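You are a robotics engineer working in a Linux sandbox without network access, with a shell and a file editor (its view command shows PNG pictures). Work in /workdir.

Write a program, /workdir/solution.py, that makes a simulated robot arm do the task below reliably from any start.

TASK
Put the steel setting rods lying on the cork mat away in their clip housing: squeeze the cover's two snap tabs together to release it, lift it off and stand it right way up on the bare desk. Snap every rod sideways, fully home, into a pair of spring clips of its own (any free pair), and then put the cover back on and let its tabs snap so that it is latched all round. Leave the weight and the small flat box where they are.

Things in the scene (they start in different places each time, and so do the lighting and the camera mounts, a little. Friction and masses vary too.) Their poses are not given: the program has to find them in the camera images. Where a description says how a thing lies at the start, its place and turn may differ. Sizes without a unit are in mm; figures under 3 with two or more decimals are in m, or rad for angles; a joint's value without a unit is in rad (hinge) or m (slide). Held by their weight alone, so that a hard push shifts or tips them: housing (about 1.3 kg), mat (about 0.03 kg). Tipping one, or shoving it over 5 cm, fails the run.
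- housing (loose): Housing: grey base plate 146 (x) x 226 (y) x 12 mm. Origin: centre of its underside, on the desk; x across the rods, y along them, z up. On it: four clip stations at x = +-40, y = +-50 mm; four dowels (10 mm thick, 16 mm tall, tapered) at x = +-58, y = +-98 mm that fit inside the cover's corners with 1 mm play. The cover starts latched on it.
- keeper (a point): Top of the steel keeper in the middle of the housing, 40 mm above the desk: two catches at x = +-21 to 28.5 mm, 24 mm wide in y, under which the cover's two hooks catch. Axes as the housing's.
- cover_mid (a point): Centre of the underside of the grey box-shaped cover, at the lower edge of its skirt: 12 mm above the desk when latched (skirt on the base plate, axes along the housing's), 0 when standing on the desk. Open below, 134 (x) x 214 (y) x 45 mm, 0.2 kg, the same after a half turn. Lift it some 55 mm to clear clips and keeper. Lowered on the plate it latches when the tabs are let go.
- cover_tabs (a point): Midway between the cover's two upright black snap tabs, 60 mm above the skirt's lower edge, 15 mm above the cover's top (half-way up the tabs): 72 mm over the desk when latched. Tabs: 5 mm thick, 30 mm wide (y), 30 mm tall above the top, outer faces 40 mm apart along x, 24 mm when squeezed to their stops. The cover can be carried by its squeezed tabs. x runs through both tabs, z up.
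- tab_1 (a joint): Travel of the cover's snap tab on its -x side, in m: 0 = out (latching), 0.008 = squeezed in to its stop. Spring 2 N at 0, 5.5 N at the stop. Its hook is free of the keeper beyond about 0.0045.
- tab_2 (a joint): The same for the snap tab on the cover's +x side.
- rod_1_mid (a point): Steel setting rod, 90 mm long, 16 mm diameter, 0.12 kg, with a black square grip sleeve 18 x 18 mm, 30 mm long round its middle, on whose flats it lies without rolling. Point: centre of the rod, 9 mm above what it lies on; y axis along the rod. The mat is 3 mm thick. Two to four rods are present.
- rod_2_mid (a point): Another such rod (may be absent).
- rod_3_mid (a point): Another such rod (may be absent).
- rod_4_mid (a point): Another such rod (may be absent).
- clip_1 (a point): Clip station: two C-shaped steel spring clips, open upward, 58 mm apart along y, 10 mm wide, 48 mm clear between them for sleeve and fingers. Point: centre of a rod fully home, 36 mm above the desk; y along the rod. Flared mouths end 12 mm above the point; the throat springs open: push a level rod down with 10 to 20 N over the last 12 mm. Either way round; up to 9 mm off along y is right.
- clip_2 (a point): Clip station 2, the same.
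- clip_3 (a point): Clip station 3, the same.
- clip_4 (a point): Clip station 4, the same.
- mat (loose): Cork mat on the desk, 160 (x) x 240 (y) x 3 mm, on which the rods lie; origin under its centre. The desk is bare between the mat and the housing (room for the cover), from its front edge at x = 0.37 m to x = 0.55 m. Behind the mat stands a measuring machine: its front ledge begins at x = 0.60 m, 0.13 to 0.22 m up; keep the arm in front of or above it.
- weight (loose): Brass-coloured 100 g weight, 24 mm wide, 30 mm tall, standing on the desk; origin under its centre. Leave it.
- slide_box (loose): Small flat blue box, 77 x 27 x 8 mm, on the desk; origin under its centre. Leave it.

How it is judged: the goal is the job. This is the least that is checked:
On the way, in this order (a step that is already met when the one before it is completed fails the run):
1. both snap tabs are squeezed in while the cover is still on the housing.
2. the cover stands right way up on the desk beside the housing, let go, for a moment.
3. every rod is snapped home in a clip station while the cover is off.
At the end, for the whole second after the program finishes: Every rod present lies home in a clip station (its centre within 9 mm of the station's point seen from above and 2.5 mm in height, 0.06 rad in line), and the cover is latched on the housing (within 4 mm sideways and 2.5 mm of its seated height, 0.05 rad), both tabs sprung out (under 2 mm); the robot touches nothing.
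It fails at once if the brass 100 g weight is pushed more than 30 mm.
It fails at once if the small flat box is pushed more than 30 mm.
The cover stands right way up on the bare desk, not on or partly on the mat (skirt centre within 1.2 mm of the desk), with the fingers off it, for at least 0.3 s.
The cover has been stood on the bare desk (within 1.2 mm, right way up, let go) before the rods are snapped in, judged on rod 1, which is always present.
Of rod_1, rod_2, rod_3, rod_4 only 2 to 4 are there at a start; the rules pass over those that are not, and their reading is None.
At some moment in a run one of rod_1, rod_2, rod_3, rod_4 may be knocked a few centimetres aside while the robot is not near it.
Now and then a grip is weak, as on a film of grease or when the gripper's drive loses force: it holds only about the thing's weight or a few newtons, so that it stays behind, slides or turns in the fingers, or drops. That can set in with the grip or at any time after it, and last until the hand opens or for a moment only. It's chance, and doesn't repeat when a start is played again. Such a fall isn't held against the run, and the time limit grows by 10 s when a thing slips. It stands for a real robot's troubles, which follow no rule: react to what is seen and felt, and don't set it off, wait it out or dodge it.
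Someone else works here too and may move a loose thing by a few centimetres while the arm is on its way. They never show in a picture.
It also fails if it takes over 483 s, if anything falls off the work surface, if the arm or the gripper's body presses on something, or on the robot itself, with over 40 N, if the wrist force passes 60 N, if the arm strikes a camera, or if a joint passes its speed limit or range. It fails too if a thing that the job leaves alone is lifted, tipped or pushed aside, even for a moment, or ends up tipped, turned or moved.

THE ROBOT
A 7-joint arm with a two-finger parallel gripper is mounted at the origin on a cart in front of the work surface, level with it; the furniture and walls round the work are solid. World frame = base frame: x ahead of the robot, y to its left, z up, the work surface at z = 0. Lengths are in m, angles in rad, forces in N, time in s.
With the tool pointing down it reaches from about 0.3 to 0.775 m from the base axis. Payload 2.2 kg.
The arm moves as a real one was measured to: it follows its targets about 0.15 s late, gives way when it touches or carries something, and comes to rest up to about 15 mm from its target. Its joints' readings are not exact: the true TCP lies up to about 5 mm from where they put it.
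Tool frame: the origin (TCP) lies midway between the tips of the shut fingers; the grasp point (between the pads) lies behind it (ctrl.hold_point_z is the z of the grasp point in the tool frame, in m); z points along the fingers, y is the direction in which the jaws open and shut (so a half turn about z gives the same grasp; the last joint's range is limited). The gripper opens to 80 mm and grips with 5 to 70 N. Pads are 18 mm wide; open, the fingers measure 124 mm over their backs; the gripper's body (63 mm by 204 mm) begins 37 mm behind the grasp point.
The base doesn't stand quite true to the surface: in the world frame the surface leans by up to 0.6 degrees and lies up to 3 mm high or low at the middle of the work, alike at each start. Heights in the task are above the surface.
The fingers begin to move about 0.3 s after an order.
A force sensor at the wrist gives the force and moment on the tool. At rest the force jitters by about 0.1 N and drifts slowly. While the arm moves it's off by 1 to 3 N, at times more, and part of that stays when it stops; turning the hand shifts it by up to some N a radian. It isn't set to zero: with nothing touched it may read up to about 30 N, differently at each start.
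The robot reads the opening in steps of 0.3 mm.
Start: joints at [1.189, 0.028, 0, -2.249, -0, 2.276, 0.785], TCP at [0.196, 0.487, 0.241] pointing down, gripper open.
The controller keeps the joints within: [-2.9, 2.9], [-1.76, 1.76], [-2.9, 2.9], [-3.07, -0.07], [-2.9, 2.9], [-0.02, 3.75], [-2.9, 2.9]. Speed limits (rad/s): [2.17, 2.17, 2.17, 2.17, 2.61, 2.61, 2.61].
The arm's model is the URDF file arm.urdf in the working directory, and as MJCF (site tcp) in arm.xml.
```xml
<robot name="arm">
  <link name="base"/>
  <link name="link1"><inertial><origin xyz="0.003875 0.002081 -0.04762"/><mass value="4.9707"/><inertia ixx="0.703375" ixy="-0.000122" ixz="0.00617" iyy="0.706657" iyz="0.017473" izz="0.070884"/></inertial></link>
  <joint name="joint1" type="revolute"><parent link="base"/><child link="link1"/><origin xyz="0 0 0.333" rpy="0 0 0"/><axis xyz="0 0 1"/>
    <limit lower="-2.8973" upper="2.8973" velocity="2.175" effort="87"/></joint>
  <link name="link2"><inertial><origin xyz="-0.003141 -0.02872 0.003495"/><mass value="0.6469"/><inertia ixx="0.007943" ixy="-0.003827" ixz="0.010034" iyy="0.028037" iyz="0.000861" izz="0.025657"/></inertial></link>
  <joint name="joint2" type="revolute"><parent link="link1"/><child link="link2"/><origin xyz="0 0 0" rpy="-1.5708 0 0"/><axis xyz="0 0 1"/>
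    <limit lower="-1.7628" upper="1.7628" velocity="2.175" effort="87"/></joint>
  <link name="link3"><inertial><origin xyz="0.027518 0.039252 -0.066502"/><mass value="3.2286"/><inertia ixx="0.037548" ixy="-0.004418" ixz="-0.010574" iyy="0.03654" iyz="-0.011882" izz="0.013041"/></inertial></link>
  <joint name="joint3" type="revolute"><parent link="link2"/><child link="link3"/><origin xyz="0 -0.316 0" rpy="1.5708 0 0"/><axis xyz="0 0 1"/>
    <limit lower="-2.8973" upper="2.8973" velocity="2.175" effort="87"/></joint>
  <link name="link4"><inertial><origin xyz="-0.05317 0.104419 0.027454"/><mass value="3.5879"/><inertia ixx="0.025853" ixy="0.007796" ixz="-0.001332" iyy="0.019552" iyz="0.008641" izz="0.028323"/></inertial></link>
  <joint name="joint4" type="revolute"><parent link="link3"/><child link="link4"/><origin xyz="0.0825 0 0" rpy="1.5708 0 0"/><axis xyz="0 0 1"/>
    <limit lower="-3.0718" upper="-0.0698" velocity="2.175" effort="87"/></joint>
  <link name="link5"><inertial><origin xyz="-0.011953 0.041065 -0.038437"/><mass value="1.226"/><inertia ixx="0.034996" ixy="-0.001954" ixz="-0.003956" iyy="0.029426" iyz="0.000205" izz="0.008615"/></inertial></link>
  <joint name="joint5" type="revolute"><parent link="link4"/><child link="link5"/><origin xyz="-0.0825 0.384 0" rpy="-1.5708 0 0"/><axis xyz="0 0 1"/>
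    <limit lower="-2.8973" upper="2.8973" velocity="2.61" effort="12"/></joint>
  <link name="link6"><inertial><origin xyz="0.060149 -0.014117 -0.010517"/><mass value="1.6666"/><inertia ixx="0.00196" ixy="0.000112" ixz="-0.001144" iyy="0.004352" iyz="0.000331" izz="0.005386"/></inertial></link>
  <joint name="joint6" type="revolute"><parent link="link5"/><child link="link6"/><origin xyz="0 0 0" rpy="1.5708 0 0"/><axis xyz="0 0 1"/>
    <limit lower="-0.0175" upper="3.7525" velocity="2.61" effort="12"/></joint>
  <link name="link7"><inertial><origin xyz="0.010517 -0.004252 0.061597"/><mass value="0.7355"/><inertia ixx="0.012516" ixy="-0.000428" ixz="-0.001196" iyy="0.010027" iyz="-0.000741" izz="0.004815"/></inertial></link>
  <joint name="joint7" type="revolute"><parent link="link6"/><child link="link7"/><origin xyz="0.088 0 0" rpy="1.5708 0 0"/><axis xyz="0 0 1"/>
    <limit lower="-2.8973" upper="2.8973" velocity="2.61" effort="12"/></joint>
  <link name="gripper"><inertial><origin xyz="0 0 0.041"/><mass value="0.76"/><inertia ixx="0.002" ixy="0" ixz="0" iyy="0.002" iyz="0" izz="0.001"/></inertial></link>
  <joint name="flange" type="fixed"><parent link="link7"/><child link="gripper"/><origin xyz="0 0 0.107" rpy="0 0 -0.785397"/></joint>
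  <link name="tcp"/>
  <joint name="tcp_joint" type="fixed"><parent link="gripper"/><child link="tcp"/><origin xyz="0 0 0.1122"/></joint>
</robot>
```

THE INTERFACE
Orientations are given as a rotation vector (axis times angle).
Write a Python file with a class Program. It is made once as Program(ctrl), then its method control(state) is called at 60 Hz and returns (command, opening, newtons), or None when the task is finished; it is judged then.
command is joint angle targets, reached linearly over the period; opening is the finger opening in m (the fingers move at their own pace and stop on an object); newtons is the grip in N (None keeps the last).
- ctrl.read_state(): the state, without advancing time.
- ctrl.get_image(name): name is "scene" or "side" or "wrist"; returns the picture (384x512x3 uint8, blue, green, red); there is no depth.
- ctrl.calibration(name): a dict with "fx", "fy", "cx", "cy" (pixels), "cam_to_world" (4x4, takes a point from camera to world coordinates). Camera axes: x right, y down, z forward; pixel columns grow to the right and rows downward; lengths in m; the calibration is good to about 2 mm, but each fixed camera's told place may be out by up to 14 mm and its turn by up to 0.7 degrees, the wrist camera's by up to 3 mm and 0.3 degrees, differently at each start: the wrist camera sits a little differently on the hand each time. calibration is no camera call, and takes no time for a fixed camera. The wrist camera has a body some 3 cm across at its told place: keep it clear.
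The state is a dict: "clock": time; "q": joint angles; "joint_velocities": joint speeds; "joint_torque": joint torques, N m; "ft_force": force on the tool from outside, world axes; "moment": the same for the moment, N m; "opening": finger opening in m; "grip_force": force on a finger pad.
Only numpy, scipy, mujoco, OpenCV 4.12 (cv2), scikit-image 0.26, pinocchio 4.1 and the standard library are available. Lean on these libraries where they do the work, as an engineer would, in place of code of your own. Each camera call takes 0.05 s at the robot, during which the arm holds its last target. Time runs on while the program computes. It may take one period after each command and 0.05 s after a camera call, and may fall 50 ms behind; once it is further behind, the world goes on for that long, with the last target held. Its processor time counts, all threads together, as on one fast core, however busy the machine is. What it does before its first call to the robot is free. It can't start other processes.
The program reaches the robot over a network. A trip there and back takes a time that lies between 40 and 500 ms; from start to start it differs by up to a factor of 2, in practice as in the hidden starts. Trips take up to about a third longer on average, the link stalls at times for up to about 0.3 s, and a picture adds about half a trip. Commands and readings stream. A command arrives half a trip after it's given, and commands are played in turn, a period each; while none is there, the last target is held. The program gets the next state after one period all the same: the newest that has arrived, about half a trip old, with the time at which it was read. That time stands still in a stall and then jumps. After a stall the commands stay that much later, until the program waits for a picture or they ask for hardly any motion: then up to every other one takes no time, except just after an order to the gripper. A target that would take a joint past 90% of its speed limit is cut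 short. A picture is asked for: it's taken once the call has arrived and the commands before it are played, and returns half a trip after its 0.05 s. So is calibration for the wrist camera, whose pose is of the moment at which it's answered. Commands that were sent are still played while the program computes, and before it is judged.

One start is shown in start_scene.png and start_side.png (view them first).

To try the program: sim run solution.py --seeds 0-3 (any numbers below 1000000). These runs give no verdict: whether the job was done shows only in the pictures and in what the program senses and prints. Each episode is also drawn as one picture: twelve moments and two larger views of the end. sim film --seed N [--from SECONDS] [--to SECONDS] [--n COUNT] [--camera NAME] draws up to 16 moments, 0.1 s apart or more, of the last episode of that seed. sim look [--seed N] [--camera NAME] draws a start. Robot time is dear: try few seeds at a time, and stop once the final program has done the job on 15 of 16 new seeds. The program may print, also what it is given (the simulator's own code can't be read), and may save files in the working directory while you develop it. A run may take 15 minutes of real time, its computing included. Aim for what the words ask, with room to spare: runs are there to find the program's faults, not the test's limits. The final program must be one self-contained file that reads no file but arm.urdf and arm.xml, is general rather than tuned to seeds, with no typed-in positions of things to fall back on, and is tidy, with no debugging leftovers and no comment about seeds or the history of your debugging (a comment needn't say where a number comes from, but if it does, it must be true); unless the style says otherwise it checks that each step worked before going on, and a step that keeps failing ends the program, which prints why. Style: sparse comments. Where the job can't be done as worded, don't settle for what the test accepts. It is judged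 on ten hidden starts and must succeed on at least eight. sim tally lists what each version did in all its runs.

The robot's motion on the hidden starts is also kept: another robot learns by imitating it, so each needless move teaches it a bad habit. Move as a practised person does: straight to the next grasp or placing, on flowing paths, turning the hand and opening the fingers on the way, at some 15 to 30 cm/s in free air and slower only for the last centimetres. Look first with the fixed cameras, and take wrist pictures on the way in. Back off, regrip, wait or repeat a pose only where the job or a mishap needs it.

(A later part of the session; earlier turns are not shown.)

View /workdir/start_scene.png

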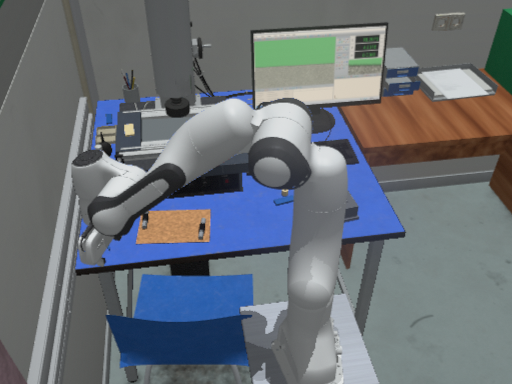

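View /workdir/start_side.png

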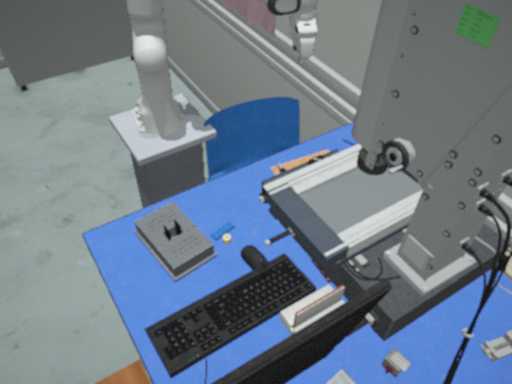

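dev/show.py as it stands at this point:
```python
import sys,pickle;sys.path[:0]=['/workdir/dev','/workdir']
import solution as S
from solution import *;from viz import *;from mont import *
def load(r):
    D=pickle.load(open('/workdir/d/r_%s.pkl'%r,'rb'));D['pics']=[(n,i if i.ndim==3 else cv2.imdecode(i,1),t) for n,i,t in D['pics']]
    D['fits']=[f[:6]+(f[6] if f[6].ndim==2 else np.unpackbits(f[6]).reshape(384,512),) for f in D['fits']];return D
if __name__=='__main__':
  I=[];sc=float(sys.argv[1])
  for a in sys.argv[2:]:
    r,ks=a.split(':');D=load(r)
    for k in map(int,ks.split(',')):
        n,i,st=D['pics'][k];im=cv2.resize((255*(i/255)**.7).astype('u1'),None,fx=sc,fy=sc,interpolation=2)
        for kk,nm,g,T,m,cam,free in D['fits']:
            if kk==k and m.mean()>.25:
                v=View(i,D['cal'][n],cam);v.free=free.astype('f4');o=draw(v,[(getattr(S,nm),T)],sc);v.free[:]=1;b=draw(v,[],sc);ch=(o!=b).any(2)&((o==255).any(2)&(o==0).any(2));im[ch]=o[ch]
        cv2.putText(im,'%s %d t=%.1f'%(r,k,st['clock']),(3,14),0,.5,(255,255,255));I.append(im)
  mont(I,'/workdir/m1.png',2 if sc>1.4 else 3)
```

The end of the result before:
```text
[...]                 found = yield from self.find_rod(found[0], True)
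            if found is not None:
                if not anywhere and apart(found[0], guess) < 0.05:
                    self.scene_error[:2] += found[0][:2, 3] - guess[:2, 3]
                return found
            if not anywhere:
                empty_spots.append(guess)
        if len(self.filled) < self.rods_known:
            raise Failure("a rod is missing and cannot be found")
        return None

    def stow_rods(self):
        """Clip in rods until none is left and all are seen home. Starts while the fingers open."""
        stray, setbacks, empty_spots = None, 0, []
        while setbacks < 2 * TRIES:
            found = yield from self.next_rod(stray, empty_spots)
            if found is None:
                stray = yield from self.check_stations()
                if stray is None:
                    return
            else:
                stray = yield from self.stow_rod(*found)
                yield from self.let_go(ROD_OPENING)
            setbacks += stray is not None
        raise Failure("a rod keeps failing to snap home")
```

```bash
cd /workdir && tail -n +121 d/r_4237539.txt; cat > dev/jv.py <<'E'
from show import *
L=load(sys.argv[1])['log'];lim=np.array([2.17]*4+[2.61]*3)
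v=np.array([l[0]['joint_velocities'] for l in L])/lim;t=np.array([l[0]['clock'] for l in L])
c=np.diff(np.array([l[2] for l in L]),axis=0)*60/lim
for j in range(7):
    k=np.abs(v[:,j]).argmax();m=np.abs(c[:,j]).argmax();print(j+1,'meas %.2f at %.2f'%(v[k,j],t[k]),' cmd %.2f at %.2f'%(c[m,j],t[m]))
E
cd dev && python3 jv.py 4237539
```

View /workdir/m2.png

```text
 64.88    fit 21 wrist ROD [532.4 252.3  12.6] [-7.7 -0.1] 1.403 [100 100  97  97  97]
 64.88    fit 21 wrist ROD [539.1 288.1  12.2] [-9.2 -3.1] 1.399 [100 100  93  97  95]
 64.88    fit 21 wrist ROD [501.  293.3  12. ] [-8.6 -2.1] 1.373 [75  0  2 32  8]
 64.88 find_rod -> ..
 64.88 next_rod -> ..
 64.88 stow_rod
 64.88 drag_rod_clear
 67.09    sync err [ 0.4  0.4  2.1  1.5 -1.2  1.9] F [-2.   1.1  1. ] o 0.0005
 67.09    adopt err [ 0.4  0.4  2.1  1.5 -1.2  1.9] at [ 531.7  246.2   23.7    1.6   -8.9 2976.2] F [-2.   1.1  1. ] o 0.0005 3.8
 67.76 drag_rod_clear -> [527.8 224.7  12.5]
 67.76 stow_rod -> [527.8 224.7  12.5]
 68.00 next_rod
 68.67    adopt err [ 0.6 -0.1  0.3 -0.3 -0.6  0.3] at [ 532.3  246.1   48.9    1.3   -9.5 2976.4] F [-1.4  1.1 -6.7] o 0.0302 0.0
 68.67 find_rod
 70.11    adopt err [ 0.1 -0.4 -0.5  0.  -0.5  1.4] at [ 527.9  224.3  104.5    1.5   -9.  2975.7] F [-1.5  1.1 -6.6] o 0.0381 0.0
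 70.11    fit 22 wrist ROD [533.4 252.9  12. ] [-9.  -2.6] 1.403 [100 100  91 100 100]
 70.11    fit 22 wrist ROD [539.3 288.4  12.2] [-9.3 -3.5] 1.398 [100 100  91 100  95]
 70.11    fit 22 wrist ROD [501.4 291.6  11.6] [-8.4 -1.6] 1.59 [50  0  7 43  8]
 70.11 find_rod -> ..
 70.11 next_rod -> ..
 70.11 stow_rod
 70.11 drag_rod_clear
 73.19 drag_rod_clear -> [528.8 225.2  11.9]
 73.19 stow_rod -> [528.8 225.2  11.9]
 73.44 next_rod
 74.12    adopt err [-0.1  1.7  0.2  0.3 -0.5  1.2] at [ 527.6  221.    46.1    2.9   -9.5 2975.1] F [-1.4  1.1 -6.5] o 0.0302 0.0
 74.12 find_rod
 75.44    adopt err [ 0.2 -0.1  0.3 -0.4  0.2  0.5] at [ 529.   225.1  105.3    1.1   -8.3 2974.4] F [-1.5  0.9 -6.7] o 0.0381 0.0
 75.44    fit 23 wrist ROD [530.1 229.2  12.5] [-7.7 -0.4] 1.406 [100 100  93  97 100]
 75.44    fit 23 wrist ROD [539.3 288.3  12.1] [-9.4 -3.5] 1.398 [100 100  89 100  97]
 75.44 find_rod -> ..
 75.44 next_rod -> ..
 75.44 stow_rod
 77.25    fit 24 side PLATE [ 561.5 -293.1    0.2] [-8.5 -1.6] 1.33 [80]
 77.25    adopt err [ 0.2  0.1  0.1  0.9 -1.4  0.9] at [ 530.4  229.3    7.6    1.3   -9.2 2977.9] F [-1.4  1.  -6.1] o 0.0177 55.0
 77.25 clip_rod
 80.70    adopt err [-0.1 -0.7  0.2 -0.4  0.3  2. ] at [ 488.5 -329.4  115.2    0.8   -9.4 2895.7] F [-1.1  1.2 -7.9] o 0.0177 55.0
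 80.70    fit 25 wrist ROD [-0.   0.2 -5.4] [-1.5  0.5] 1.572 [  0 100  77   0  86]
 80.70    fit 25 wrist PLATE [ 547.2 -302.9    0.2] [-8.5 -1.5] 1.323 [96]
 82.48    sync err [-1.   0.3 -1.3  2.1  0.3 -0.5] F [-3.2  1.4  6.4] o 0.0177
 82.48 clip_rod -> None
 82.48 stow_rod -> None
 82.74 next_rod
 83.22    fit 26 scene MAT [486.9 288.3   0.1] [-8.6 -0.8] -0.08 [97]
 83.22 scene rods [(532, 289)]
 83.29    adopt err [-0.7  0.1 -0.9  1.7 -0.3 -0.5] at [ 487.9 -329.3   29.9    2.9  -10.  2893. ] F [-1.3  1.4 -6.7] o 0.0354 0.0
 83.29 find_rod
 86.92    adopt err [ 0.1  0.1 -0.   0.9  0.3 -0.7] at [ 531.7  289.1  105.     2.4   -8.2 2944.6] F [-1.4  1.2 -6.8] o 0.0381 0.0
 86.92    fit 27 wrist ROD [538.8 287.5  12.7] [-8.  0.] 1.399 [100 100  91  93  97]
 86.92    fit 27 wrist ROD [501.6 294.8  11.6] [-8.7 -2.5] 1.355 [100   0  23  40  10]
 86.92 find_rod -> ..
 86.92 next_rod -> ..
 86.92 stow_rod
 88.72    fit 28 side PLATE [ 561.3 -293.1    0.2] [-8.5 -1.6] 1.331 [82]
 88.72    adopt err [-0.2  0.7  0.1  1.3 -1.2  1.7] at [ 538.6  288.2    7.8    1.3   -9.2 2971.3] F [-1.1  0.8 -6.5] o 0.0177 55.0
 88.72 clip_rod
 92.56    adopt err [-0.5 -0.7  0.7  1.3 -0.5  0.6] at [ 602.3 -359.   115.7    2.6   -9.9 2894. ] F [-1.1  1.1 -8. ] o 0.0177 55.0
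 92.56    fit 29 wrist ROD [-0.5  0.2 -5.4] [0.7 0.2] 1.572 [  0 100  75   0  92]
 92.56    fit 29 wrist PLATE [ 547.5 -302.4    0.2] [-8.5 -1.5] 1.321 [93]
 94.47    sync err [-0.9  0.1 -1.2  1.6  0.  -2.9] F [-3.5  1.3  6.9] o 0.0177
 94.47 clip_rod -> None
 94.47 stow_rod -> None
 94.72 next_rod
 95.23    adopt err [-0.7 -0.1 -0.7  1.2 -0.7 -2.9] at [ 584.7 -353.5   30.8    2.4  -10.1 2889. ] F [-1.1  1.1 -6.5] o 0.031 0.0
 95.23 next_rod -> None
 95.23 check_stations
 96.94    adopt err [-0.7 -0.7  0.1  0.9  1.6 -0.1] at [ 530.8 -299.6  165.2    2.4   -6.9 2891.8] F [-1.3  1.  -7.1] o 0.056 0.0
 96.94    fit 30 wrist PLATE [ 547.  -302.4    0.2] [-8.5 -1.5] 1.322 [97]
 96.94    fit 30 wrist SLEEVE [ 585.  -353.7   35.5] [-8.2 -3.3] 1.324 [100 100  57]
 96.94    fit 30 wrist SLEEVE [ 591.2 -355.2   36.8] [-9.2 -2.8] 1.325 [20  0 45]
 96.94    fit 30 wrist SLEEVE [ 580.2 -351.7   41.9] [-7.8 -2.2] 1.321 [80  0 61]
 96.94    fit 30 wrist SLEEVE [ 585.4 -352.8   45.6] [-8.5 -1. ] 1.322 [ 0 12 47]
 96.94    fit 30 wrist SLEEVE [ 590.1 -354.2   43.3] [-8.7 -2. ] 1.322 [ 0  0 54]
 96.94    fit 30 wrist SLEEVE [ 579.8 -351.2   45.4] [-7. -1.] 1.318 [ 0 87 55]
 96.94    fit 30 wrist SLEEVE [ 487.5 -329.    34.7] [-10.1  -3.9] 1.322 [100 100  80]
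 96.94    fit 30 wrist SLEEVE [ 604.7 -275.3   34.5] [-8.8 -2.8] 1.322 [ 0  0 48]
 96.94    fit 30 wrist SLEEVE [ 610.2 -275.9   31.7] [-8.7 -1.8] 1.324 [ 0  0 50]
 96.94    fit 30 wrist SLEEVE [ 598.9 -274.    34.8] [-8.6 -2.6] 1.325 [100  71  62]
 96.94    fit 30 wrist SLEEVE [ 604.6 -276.6   40. ] [-9.  -3.2] 1.322 [ 0  0 47]
 96.94    fit 30 wrist SLEEVE [ 610.5 -279.1   44.5] [-8.8 -2.7] 1.321 [ 0  0 20]
 96.94    fit 30 wrist SLEEVE [ 599.5 -277.6   46. ] [-8.9 -2.5] 1.324 [ 0  0 28]
 96.94    fit 30 wrist SLEEVE [ 507.  -250.5   33.8] [-10.6  -2.2] 1.321 [100 100  79]
 96.94 check_stations -> None
 96.94 stow_rods -> None
 96.94 put_cover_on
 96.94 find_cover
 99.03    adopt err [ 0.  -0.6  0.2 -1.4 -1.7 -7.7] at [ 459.6  -58.8  125.9    0.1  -10.2 1563.1] F [ 0.1 -1.1 -6.4] o 0.056 0.0
 99.03    fit 31 wrist COVER [460.6 -59.   -0.4] [-11.9  -0.5] 0.004 [100  80  86]
 99.03 find_cover -> False
 99.03 reach_for_tabs
100.27 reach_for_tabs -> True
100.75    fit 32 side PLATE [ 561.4 -293.4    0.2] [-8.5 -1.6] 1.33 [85]
100.85    adopt err [ 0.5  0.5  0.2 -0.  -2.   1.1] at [ 460.5  -58.5   52.8    0.5  -13.9 1575.5] F [-3.8 -0.4  1.8] o 0.0215 24.8
100.85 seat_cover
100.85 carry_cover
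102.69 carry_cover -> True
103.17    fit 33 side PLATE [ 564.9 -301.4    0.2] [-8.5 -1.6] 1.409 [100]
103.17    adopt err [-0.  -0.6  0.2  1.6 -1.1  7.4] at [ 546.  -302.9  133.6    3.1   -9.6 2900.5] F [-1.3  1.2 -8.5] o 0.0212 25.0
104.87    sync err [ 0.  -0.3 -0.1  0.9 -2.5 -0.9] F [-2.4  1.1 -1.8] o 0.0215
104.87 seat_cover -> True
105.76    adopt err [ 0.  -0.4 -0.   0.9 -2.5 -0.9] at [ 546.1 -302.7   65.4    2.4  -11.  2892.1] F [-1.4  1.1 -7. ] o 0.0487 0.0
105.76 find_cover
107.12    adopt err [-0.  -0.8  0.4  0.3  0.8 -0.1] at [ 546.6 -303.6  140.2    1.8   -7.7 2892.1] F [-1.   1.  -6.4] o 0.056 0.0
107.12    fit 34 wrist CLOSED [ 547.2 -302.     0.1] [-11.1  -5.5] 1.32 [100 100  78   0]
107.12 find_cover -> True
107.12 put_cover_on -> None
mount [ 71.6 -14.3 -91.6]
1 meas -0.32 at 3.08  cmd 1.05 at 30.12
2 meas -0.37 at 96.36  cmd 0.90 at 26.62
3 meas -0.02 at 23.85  cmd -0.42 at 30.12
4 meas -0.38 at 96.29  cmd 1.70 at 14.48
5 meas 0.93 at 21.71  cmd -4.25 at 14.46
6 meas -0.62 at 21.80  cmd -1.45 at 30.16
7 meas 0.89 at 15.13  cmd 3.91 at 14.46
```

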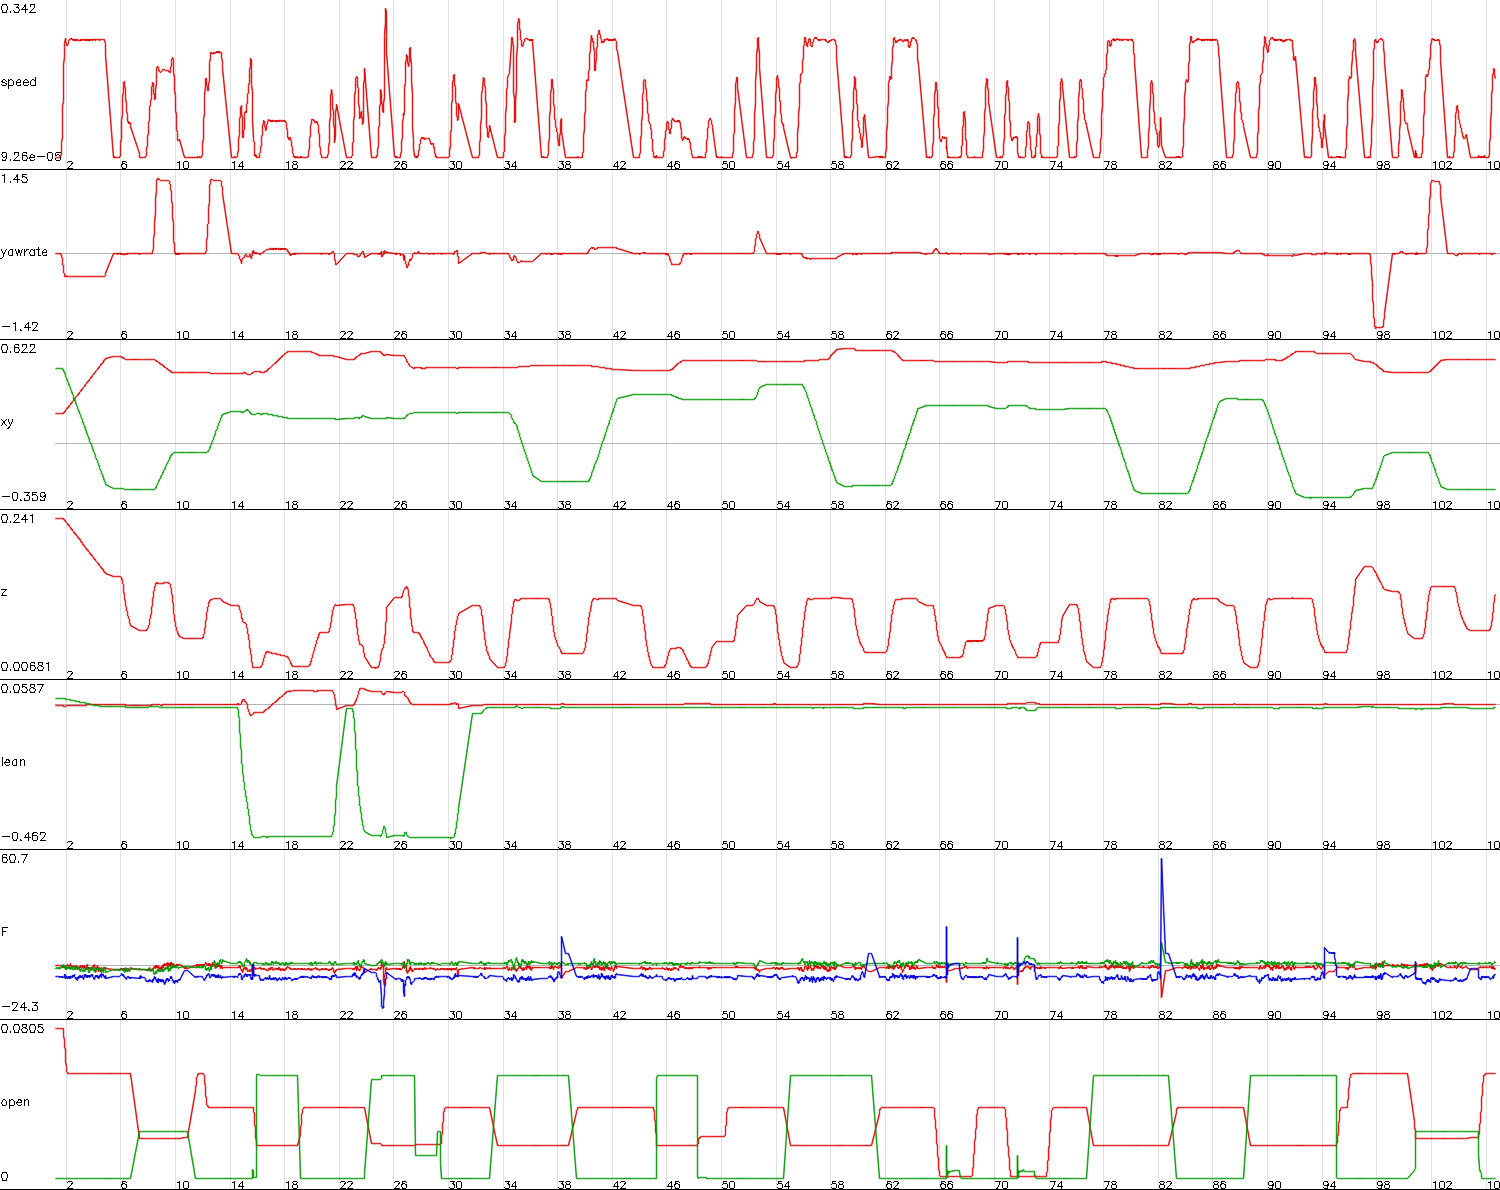

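```bash
cd /workdir/dev && cat > t.py <<'E'
from show import *
np.set_printoptions(precision=3,suppress=True,linewidth=220)
D=load('4237539');L=D['log'];A=Arm();cam=D['mount'][:3,3]
for a,b,st in((13.9,15.3,4),(21.2,22.0,4),(24.3,25.6,3),(26.3,26.8,3),(81.7,82.5,1)):
    print()
    for l in [l for l in L if a<l[0]['clock']<b][::st]:
        p=hand_pose(A.fk(l[0]['q']),3)
        print('%.2f'%l[0]['clock'],l[1][4:],l[2][4:],l[3],'| real',p[[0,2,4]],'ov %.3f'%ledge_overlap(p,cam),l[0]['ft_force'].round(1))
E
python3 t.py
```

```bash
cd /workdir && sim film --seed 2 --from 23.8 --to 27 --n 12 --camera side; sim tally | tail -30
```

```text
Traceback (most recent call last):
  File "/workdir/dev/t.py", line 3, in <module>
    D=load('4237539');L=D['log'];A=Arm();cam=D['mount'][:3,3]
                                   ~~~^^
  File "/workdir/solution.py", line 189, in __init__
    self.model = mujoco.MjModel.from_xml_path("arm.xml")
                 ~~~~~~~~~~~~~~~~~~~~~~~~~~~~^^^^^^^^^^^
ValueError: ParseXML: Error opening file 'arm.xml'
```

```text
picture: /workdir/pics/part_1_2.png
version 1, dev/p0.py: 6 runs, on seeds 0-5; peak wrist force 0 N, highest fall 0 mm, largest shift of a thing to be left alone 0 mm
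version 2, dev/p1.py: 1 runs, on seeds 0; peak wrist force 3 N, highest fall 0 mm, largest shift of a thing to be left alone 0 mm
version 3, dev/p2.py: 2 runs, on seeds 1-2; peak wrist force 8 N, highest fall 0 mm, largest shift of a thing to be left alone 0 mm
version 4, dev/run.py: 8 runs, on seeds 0-7; peak wrist force 21 N, highest fall 27 mm, largest shift of a thing to be left alone 0 mm
version 5, dev/fb.py: 2 runs, on seeds 9; peak wrist force 18 N, highest fall 53 mm, largest shift of a thing to be left alone 39 mm
version 6, dev/fa.py: 2 runs, on seeds 8; peak wrist force 43 N, highest fall 42 mm, largest shift of a thing to be left alone 0 mm
version 7, dev/stage.py: 1 runs, on seeds 2; peak wrist force 21 N, highest fall 1 mm, largest shift of a thing to be left alone 3 mm
The program as it stands hasn't run.
```

```bash
cd /workdir && python3 dev/t.py; ls -t pics | head -20; ls -t d/*.txt | head -8; cat dev/fb.py dev/fa.py; sim --help | head -40
```

View /workdir/pics/part_1_2.png

```text

14.11 [-0.029  2.662 -1.934] [-0.036  2.679 -1.923] [ 0.456  0.209  0.105  0.003 -0.009  3.147] | real [ 0.456  0.105 -0.009] ov -0.090 [-1.4  0.9 -6.7]
14.18 [-0.031  2.665 -1.932] [-0.064  2.719 -1.89 ] [ 0.456  0.209  0.105  0.003 -0.011  3.147] | real [ 0.456  0.105 -0.009] ov -0.090 [-1.5  0.9 -6.7]
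14.24 [-0.044  2.684 -1.92 ] [-0.105  2.786 -1.85 ] [ 0.457  0.209  0.104  0.002 -0.024  3.145] | real [ 0.456  0.105 -0.009] ov -0.090 [-1.4  0.9 -6.8]
14.31 [-0.084  2.735 -1.882] [-0.202  2.9   -1.758] [ 0.457  0.208  0.101  0.    -0.057  3.141] | real [ 0.456  0.105 -0.009] ov -0.090 [-1.3  0.9 -6.8]
14.38 [-0.18   2.824 -1.794] [-0.415  3.039 -1.566] [ 0.458  0.205  0.096 -0.003 -0.116  3.134] | real [ 0.456  0.105 -0.009] ov -0.090 [-1.5  0.9 -6.7]
14.44 [-0.402  2.933 -1.598] [-0.904  3.141 -1.141] [ 0.46   0.202  0.089 -0.007 -0.196  3.125] | real [ 0.456  0.105 -0.009] ov -0.090 [-1.5  1.  -6.6]
14.52 [-0.837  3.014 -1.217] [-1.57   3.073 -0.504] [ 0.462  0.199  0.081 -0.011 -0.284  3.114] | real [ 0.456  0.105 -0.009] ov -0.090 [-1.5  1.  -6.9]
14.57 [-1.309  3.034 -0.78 ] [-1.833  2.996 -0.197] [ 0.462  0.196  0.073 -0.015 -0.361  3.105] | real [ 0.456  0.105 -0.013] ov -0.090 [-1.4  1.3 -6.2]
14.65 [-1.632  3.023 -0.458] [-1.947  2.951 -0.084] [ 0.462  0.194  0.064 -0.018 -0.416  3.098] | real [ 0.457  0.103 -0.038] ov -0.094 [-1.2  1.9 -5.2]
14.72 [-1.817  3.007 -0.264] [-1.995  2.963 -0.048] [ 0.46   0.193  0.054 -0.02  -0.446  3.095] | real [ 0.458  0.099 -0.085] ov -0.100 [-0.6  1.8 -5.3]
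14.78 [-1.914  2.996 -0.157] [-2.02   2.969 -0.027] [ 0.457  0.193  0.044 -0.02  -0.456  3.094] | real [ 0.459  0.093 -0.145] ov -0.107 [-2.2  1.5 -5.5]
14.83 [-1.967  2.99  -0.099] [-2.043  2.968 -0.004] [ 0.456  0.193  0.036 -0.02  -0.457  3.094] | real [ 0.458  0.087 -0.184] ov -0.112 [-3.   1.6 -6.7]
14.91 [-2.     2.986 -0.063] [-2.059  2.966  0.012] [ 0.456  0.193  0.029 -0.02  -0.457  3.094] | real [ 0.457  0.081 -0.222] ov -0.114 [-4.2 -0.  -7.6]
14.98 [-2.021  2.984 -0.04 ] [-2.072  2.967  0.02 ] [ 0.458  0.193  0.023 -0.02  -0.457  3.094] | real [ 0.459  0.078 -0.253] ov -0.113 [-2.7 -0.7 -7. ]
15.05 [-2.038  2.983 -0.024] [-2.084  2.965  0.031] [ 0.46   0.193  0.018 -0.02  -0.457  3.094] | real [ 0.46   0.078 -0.278] ov -0.112 [-1.2 -0.1 -6.1]
15.10 [-2.051  2.982 -0.011] [-2.093  2.962  0.04 ] [ 0.462  0.193  0.013 -0.02  -0.457  3.094] | real [ 0.46   0.078 -0.297] ov -0.113 [-2.3  2.1 -5.5]
15.17 [-2.061  2.982 -0.002] [-2.097  2.959  0.043] [ 0.464  0.193  0.01  -0.02  -0.457  3.094] | real [ 0.457  0.075 -0.32 ] ov -0.118 [-2.   2.8 -5.6]
15.24 [-2.066  2.981  0.003] [-2.096  2.962  0.044] [ 0.465  0.193  0.008 -0.02  -0.457  3.094] | real [ 0.452  0.069 -0.341] ov -0.124 [-3.2  2.4 -5.8]

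21.21 [-0.529  3.065 -1.751] [-0.067  2.911 -2.167] [ 0.57   0.16   0.102  0.039 -0.368  3.243] | real [ 0.574  0.063 -0.457] ov -0.015 [-2.6  1.3 -7.2]
21.27 [-0.274  2.967 -1.968] [-0.044  2.766 -2.188] [ 0.566  0.161  0.104  0.031 -0.293  3.242] | real [ 0.574  0.066 -0.457] ov -0.009 [-2.6  1.9 -7.9]
21.35 [-0.145  2.843 -2.076] [-0.021  2.64  -2.198] [ 0.56   0.162  0.105  0.022 -0.205  3.242] | real [ 0.575  0.072 -0.457] ov -0.001 [-2.6  1.2 -7.8]
21.40 [-0.083  2.727 -2.128] [-0.007  2.563 -2.203] [ 0.554  0.162  0.105  0.014 -0.124  3.242] | real [ 0.575  0.079 -0.458] ov -0.000 [-2.6  0.7 -8.2]
21.48 [-0.051  2.64  -2.153] [-0.002  2.527 -2.203] [ 0.55   0.162  0.105  0.007 -0.062  3.242] | real [ 0.575  0.091 -0.452] ov -0.000 [-1.9  0.6 -6. ]
21.54 [-0.037  2.589 -2.164] [-0.003  2.526 -2.201] [ 0.547  0.163  0.105  0.003 -0.026  3.242] | real [ 0.572  0.098 -0.439] ov -0.002 [-2.4  0.3 -6.2]
21.60 [-0.032  2.569 -2.168] [-0.005  2.536 -2.199] [ 0.546  0.163  0.105  0.002 -0.011  3.242] | real [ 0.569  0.102 -0.421] ov -0.004 [-3.7  0.7 -6.2]
21.68 [-0.031  2.566 -2.168] [-0.014  2.539 -2.187] [ 0.546  0.163  0.105  0.002 -0.009  3.242] | real [ 0.567  0.105 -0.388] ov -0.004 [-4.6  1.6 -5.9]
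21.75 [-0.031  2.565 -2.168] [-0.03   2.569 -2.167] [ 0.546  0.163  0.105  0.001 -0.009  3.242] | real [ 0.567  0.105 -0.336] ov -0.002 [-3.   1.1 -5.8]

24.35 [-1.573  3.137 -0.784] [-1.568  3.134 -0.789] [ 0.6    0.163  0.007  0.046 -0.454  3.234] | real [ 0.6    0.007 -0.454] ov -0.003 [-2.2 -0.  -3.9]
24.40 [-1.572  3.137 -0.785] [-1.541  3.126 -0.823] [ 0.6    0.163  0.007  0.046 -0.454  3.234] | real [ 0.6    0.007 -0.454] ov -0.003 [-2.3 -0.1 -4.1]
24.45 [-1.571  3.137 -0.786] [-1.533  3.119 -0.829] [ 0.599  0.163  0.008  0.046 -0.454  3.234] | real [ 0.6    0.007 -0.454] ov -0.003 [-2.3 -0.1 -4.1]
24.50 [-1.565  3.137 -0.791] [-1.519  3.109 -0.841] [ 0.599  0.163  0.009  0.046 -0.454  3.234] | real [ 0.6    0.007 -0.454] ov -0.003 [-2.3 -0.1 -4.1]
24.56 [-1.555  3.137 -0.801] [-1.497  3.098 -0.861] [ 0.598  0.163  0.013  0.046 -0.454  3.234] | real [ 0.6    0.007 -0.454] ov -0.003 [-2.2 -0.1 -4.1]
24.60 [-1.539  3.137 -0.817] [-1.467  3.09  -0.889] [ 0.596  0.163  0.018  0.046 -0.454  3.234] | real [ 0.6    0.007 -0.454] ov -0.003 [-2.3 -0.1 -4.1]
24.66 [-1.516  3.137 -0.839] [-1.432  3.087 -0.923] [ 0.594  0.163  0.025  0.046 -0.454  3.234] | real [ 0.6    0.007 -0.454] ov -0.003 [-2.3 -0.1 -4.1]
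24.71 [-1.487  3.136 -0.866] [-1.393  3.087 -0.961] [ 0.591  0.163  0.032  0.046 -0.454  3.234] | real [ 0.6    0.007 -0.454] ov -0.003 [-2.8 -0.2 -4.5]
24.76 [-1.454  3.136 -0.898] [-1.353  3.089 -0.999] [ 0.588  0.163  0.041  0.046 -0.454  3.234] | real [ 0.6    0.007 -0.455] ov -0.003 [-2.7  0.2 -6.7]
24.80 [-1.417  3.135 -0.934] [-1.309  3.09  -1.042] [ 0.585  0.163  0.049  0.046 -0.454  3.234] | real [ 0.6    0.007 -0.455] ov -0.003 [-2.1  0.8 -7.9]
24.86 [-1.375  3.134 -0.974] [-1.256  3.089 -1.092] [ 0.582  0.163  0.058  0.046 -0.454  3.234] | real [ 0.6    0.009 -0.455] ov -0.003 [-2.1  1.  -8.5]
24.91 [-1.326  3.132 -1.02 ] [-1.194  3.088 -1.151] [ 0.58   0.163  0.066  0.046 -0.454  3.234] | real [ 0.599  0.011 -0.455] ov -0.004 [-2.   1.4 -9. ]
24.96 [-1.269  3.13  -1.073] [-1.122  3.086 -1.219] [ 0.578  0.163  0.075  0.046 -0.454  3.234] | real [ 0.597  0.015 -0.455] ov -0.005 [-1.6  1.9 -9.6]
25.00 [-1.204  3.128 -1.134] [-1.046  3.085 -1.291] [ 0.577  0.163  0.084  0.046 -0.454  3.234] | real [ 0.596  0.02  -0.455] ov -0.007 [-1.6  2.1 -9. ]
25.05 [-1.135  3.125 -1.199] [-0.977  3.085 -1.354] [ 0.576  0.163  0.092  0.046 -0.454  3.234] | real [ 0.594  0.027 -0.456] ov -0.009 [-2.6  1.5 -9.4]
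25.09 [-1.069  3.121 -1.26 ] [-0.928  3.087 -1.398] [ 0.576  0.163  0.1    0.046 -0.454  3.234] | real [ 0.591  0.032 -0.454] ov -0.012 [  1.3   3.  -22.2]
25.15 [-1.013  3.117 -1.311] [-0.902  3.09  -1.421] [ 0.576  0.163  0.106  0.046 -0.454  3.234] | real [ 0.585  0.036 -0.444] ov -0.017 [  0.    2.2 -24.3]
25.21 [-0.974  3.114 -1.346] [-0.895  3.092 -1.427] [ 0.576  0.163  0.111  0.046 -0.454  3.234] | real [ 0.578  0.038 -0.432] ov -0.022 [ -1.3   1.4 -23.7]
25.26 [-0.951  3.112 -1.367] [-0.898  3.092 -1.423] [ 0.576  0.163  0.113  0.046 -0.454  3.234] | real [ 0.575  0.042 -0.425] ov -0.025 [ -3.2   1.4 -24.1]
25.30 [-0.941  3.111 -1.376] [-0.904  3.089 -1.417] [ 0.576  0.163  0.115  0.046 -0.454  3.234] | real [ 0.572  0.047 -0.421] ov -0.027 [ -6.1   0.9 -13.9]
25.36 [-0.938  3.111 -1.379] [-0.908  3.098 -1.414] [ 0.576  0.163  0.115  0.046 -0.454  3.234] | real [ 0.574  0.06  -0.429] ov -0.022 [ -4.6   0.2 -10.4]
25.41 [-0.938  3.111 -1.379] [-0.933  3.112 -1.385] [ 0.576  0.163  0.115  0.046 -0.454  3.234] | real [ 0.578  0.076 -0.442] ov 0.003 [-2.1  1.8 -8.2]
25.45 [-0.938  3.111 -1.379] [-0.936  3.112 -1.38 ] [ 0.576  0.163  0.115  0.046 -0.454  3.234] | real [ 0.581  0.089 -0.453] ov 0.005 [-1.8  0.5 -7.8]

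26.32 [-0.86   3.101 -1.446] [-0.783  3.051 -1.51 ] [ 0.575  0.164  0.126  0.045 -0.454  3.232] | real [ 0.575  0.117 -0.454] ov -0.001 [-2.1  0.7 -7.8]
26.38 [-0.843  3.094 -1.454] [-0.805  3.046 -1.471] [ 0.571  0.165  0.13   0.043 -0.454  3.229] | real [ 0.575  0.117 -0.454] ov -0.001 [-2.2  0.8 -7.8]
26.43 [-0.85   3.087 -1.435] [-0.913  3.04  -1.325] [ 0.566  0.167  0.135  0.04  -0.455  3.223] | real [ 0.575  0.117 -0.454] ov -0.001 [-2.2  1.  -7.7]
26.46 [-0.884  3.079 -1.387] [-0.992  3.036 -1.223] [ 0.558  0.171  0.138  0.036 -0.456  3.214] | real [ 0.575  0.117 -0.454] ov -0.001 [-2.2  0.7 -7.8]
26.52 [-0.942  3.072 -1.312] [-1.082  3.033 -1.112] [ 0.548  0.175  0.139  0.031 -0.456  3.203] | real [ 0.575  0.117 -0.454] ov -0.001 [-2.4  0.8 -8.3]
26.57 [-1.016  3.065 -1.221] [-1.176  3.035 -1.004] [ 0.537  0.179  0.137  0.025 -0.457  3.191] | real [ 0.575  0.118 -0.454] ov -0.001 [-2.2  0.5 -9.1]
26.62 [-1.099  3.06  -1.121] [-1.277  3.039 -0.894] [ 0.528  0.183  0.133  0.02  -0.458  3.181] | real [ 0.576  0.119 -0.455] ov -0.001 [-1.7  0.8 -9. ]
26.67 [-1.192  3.057 -1.016] [-1.392  3.047 -0.774] [ 0.519  0.186  0.127  0.016 -0.458  3.172] | real [ 0.576  0.123 -0.455] ov -0.000 [-1.   0.8 -8.4]
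26.73 [-1.293  3.055 -0.904] [-1.506  3.044 -0.651] [ 0.513  0.189  0.117  0.013 -0.459  3.165] | real [ 0.574  0.128 -0.456] ov -0.002 [  1.2   1.6 -15. ]
26.77 [-1.398  3.053 -0.79 ] [-1.612  3.035 -0.536] [ 0.507  0.191  0.106  0.01  -0.459  3.159] | real [ 0.569  0.13  -0.448] ov -0.007 [  0.1  -0.7 -13. ]

81.71 [-0.03   2.662 -2.708] [-0.043  2.695 -2.691] [ 0.489 -0.329  0.035  0.001 -0.01   2.893] | real [ 0.489  0.057 -0.012] ov -0.408 [-0.6  1.2 -8.7]
81.73 [-0.03   2.663 -2.708] [-0.042  2.696 -2.692] [ 0.489 -0.329  0.034  0.001 -0.01   2.893] | real [ 0.489  0.055 -0.012] ov -0.408 [-1.   1.3 -8.8]
81.75 [-0.03   2.664 -2.707] [-0.041  2.696 -2.693] [ 0.489 -0.329  0.033  0.001 -0.01   2.893] | real [ 0.489  0.054 -0.012] ov -0.408 [-0.9  1.1 -8.6]
81.77 [-0.03   2.665 -2.707] [-0.04   2.697 -2.694] [ 0.489 -0.329  0.033  0.001 -0.01   2.893] | real [ 0.489  0.052 -0.012] ov -0.408 [-1.4  1.  -8.1]
81.78 [-0.03   2.665 -2.707] [-0.039  2.698 -2.695] [ 0.489 -0.329  0.033  0.001 -0.01   2.893] | real [ 0.489  0.052 -0.012] ov -0.408 [-1.3  0.8 -8.4]
81.79 [-0.03   2.666 -2.707] [-0.038  2.698 -2.697] [ 0.489 -0.329  0.032  0.001 -0.01   2.893] | real [ 0.489  0.05  -0.012] ov -0.408 [-1.   0.6 -8.5]
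81.81 [-0.03   2.667 -2.707] [-0.037  2.699 -2.698] [ 0.489 -0.329  0.032  0.001 -0.01   2.893] | real [ 0.489  0.049 -0.012] ov -0.408 [-1.3  0.8 -8.4]
81.83 [-0.03   2.667 -2.707] [-0.036  2.7   -2.699] [ 0.489 -0.329  0.032  0.001 -0.01   2.893] | real [ 0.489  0.048 -0.012] ov -0.408 [-1.2  0.8 -7.9]
81.85 [-0.03   2.667 -2.707] [-0.034  2.7   -2.701] [ 0.489 -0.329  0.031  0.001 -0.01   2.893] | real [ 0.489  0.047 -0.012] ov -0.408 [-1.   0.8 -8.3]
81.87 [-0.03   2.668 -2.707] [-0.033  2.701 -2.702] [ 0.489 -0.329  0.031  0.001 -0.01   2.893] | real [ 0.489  0.046 -0.012] ov -0.408 [-0.9  1.1 -8.1]
81.88 [-0.03   2.668 -2.707] [-0.032  2.702 -2.703] [ 0.489 -0.329  0.031  0.001 -0.01   2.893] | real [ 0.489  0.045 -0.012] ov -0.408 [-1.   1.2 -8.1]
81.90 [-0.03   2.668 -2.707] [-0.031  2.703 -2.704] [ 0.489 -0.329  0.031  0.001 -0.01   2.893] | real [ 0.489  0.044 -0.012] ov -0.408 [-1.4  1.1 -8.2]
81.92 [-0.03   2.668 -2.707] [-0.03   2.703 -2.705] [ 0.489 -0.329  0.031  0.001 -0.01   2.893] | real [ 0.489  0.043 -0.012] ov -0.408 [-1.6  0.2 -6.4]
81.93 [-0.03   2.668 -2.707] [-0.029  2.702 -2.706] [ 0.489 -0.329  0.031  0.001 -0.01   2.893] | real [ 0.489  0.042 -0.012] ov -0.408 [-2.1 -0.6 -5.8]
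81.95 [-0.03   2.668 -2.707] [-0.029  2.697 -2.706] [ 0.489 -0.329  0.031  0.001 -0.01   2.893] | real [ 0.489  0.041 -0.013] ov -0.408 [-1.9 -0.3 -4.7]
81.97 [-0.03   2.668 -2.707] [-0.029  2.691 -2.707] [ 0.489 -0.329  0.031  0.001 -0.01   2.893] | real [ 0.489  0.041 -0.013] ov -0.408 [-2.   0.3 -4.2]
81.98 [-0.03   2.668 -2.707] [-0.028  2.686 -2.707] [ 0.489 -0.329  0.031  0.001 -0.01   2.893] | real [ 0.489  0.04  -0.013] ov -0.408 [-1.7  0.2 -4.3]
81.99 [-0.03   2.668 -2.707] [-0.028  2.683 -2.707] [ 0.489 -0.329  0.031  0.001 -0.01   2.893] | real [ 0.489  0.04  -0.013] ov -0.408 [-1.8  0.4 -3.9]
82.01 [-0.03   2.668 -2.707] [-0.028  2.682 -2.707] [ 0.489 -0.329  0.031  0.001 -0.01   2.893] | real [ 0.489  0.04  -0.014] ov -0.409 [-1.8  0.5 -3.9]
82.03 [-0.03   2.668 -2.707] [-0.028  2.682 -2.707] [ 0.489 -0.329  0.031  0.001 -0.01   2.893] | real [ 0.489  0.039 -0.013] ov -0.409 [-1.6  0.5 -4. ]
82.05 [-0.03   2.668 -2.707] [-0.028  2.682 -2.707] [ 0.489 -0.329  0.031  0.001 -0.01   2.893] | real [ 0.489  0.039 -0.013] ov -0.409 [-1.2  1.1 -4.1]
82.07 [-0.03   2.668 -2.707] [-0.028  2.682 -2.707] [ 0.489 -0.329  0.031  0.001 -0.01   2.893] | real [ 0.489  0.038 -0.013] ov -0.409 [-1.   1.  -4.5]
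82.08 [-0.03   2.668 -2.707] [-0.028  2.682 -2.707] [ 0.489 -0.329  0.031  0.001 -0.01   2.893] | real [ 0.489  0.037 -0.013] ov -0.409 [-0.6  0.8 -4.9]
82.09 [-0.03   2.668 -2.707] [-0.028  2.682 -2.707] [ 0.489 -0.329  0.031  0.001 -0.01   2.893] | real [ 0.489  0.037 -0.012] ov -0.409 [-0.6  0.7 -5.3]
82.11 [-0.03   2.668 -2.707] [-0.028  2.682 -2.707] [ 0.489 -0.329  0.031  0.001 -0.01   2.893] | real [ 0.489  0.036 -0.012] ov -0.409 [-0.6 -0.1 -5.5]
82.12 [-0.03   2.668 -2.707] [-0.028  2.682 -2.707] [ 0.489 -0.329  0.031  0.001 -0.01   2.893] | real [ 0.489  0.035 -0.011] ov -0.409 [-0.5 -0.6 -6. ]
82.14 [-0.03   2.668 -2.707] [-0.028  2.682 -2.707] [ 0.489 -0.329  0.031  0.001 -0.01   2.893] | real [ 0.489  0.034 -0.011] ov -0.409 [-0.5 -0.5 -6.9]
82.16 [-0.03   2.668 -2.707] [-0.028  2.682 -2.707] [ 0.489 -0.329  0.031  0.001 -0.01   2.893] | real [ 0.488  0.033 -0.01 ] ov -0.409 [-1.  -0.7 -7.3]
82.18 [-0.03   2.668 -2.707] [-0.028  2.682 -2.707] [ 0.489 -0.329  0.031  0.001 -0.01   2.893] | real [ 0.488  0.031 -0.008] ov -0.409 [-1.8 -1.1 -7.5]
82.20 [-0.03   2.668 -2.707] [-0.028  2.681 -2.707] [ 0.489 -0.329  0.031  0.001 -0.01   2.893] | real [ 0.487  0.029 -0.008] ov -0.409 [-18.1  12.8  60.7]
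part_1_2.png
film_22_2.png
film_21_8.png
film_20_9.png
part_0_8.png
film_18_8.png
film_19_9.png
film_17_7.png
film_17_6.png
film_17_5.png
film_17_4.png
film_17_3.png
film_17_2.png
film_11_1.png
film_11_0.png
film_9_2.png
film_9_1.png
film_7_0.png
look_13.png
look_12.png
d/r_4237539.txt
d/r_7735853.txt
d/r_7711447.txt
d/r_1539535.txt
d/r_6776623.txt
d/r_9674222.txt
d/r_4032253.txt
d/r_9703905.txt
FAULTS=[('stand_cover',1,.5,.4,'drop'),('clip_rod',1,2.6,.3,'drop'),('clip_rod',3,2.1,.3,'drop'),('seat_cover',1,.7,5,'weak')]
exec(open('/workdir/dev/run.py').read())
FAULTS=[('stand_cover',1,1.6,.4,'drop'),('clip_rod',1,1.3,.3,'drop'),('clip_rod',3,3.6,4,'weak'),('seat_cover',1,1.5,.4,'drop')]
exec(open('/workdir/dev/run.py').read())
usage: sim [-h] {run,look,film,tally} ...

positional arguments:
  {run,look,film,tally}

options:
  -h, --help            show this help message and exit
```

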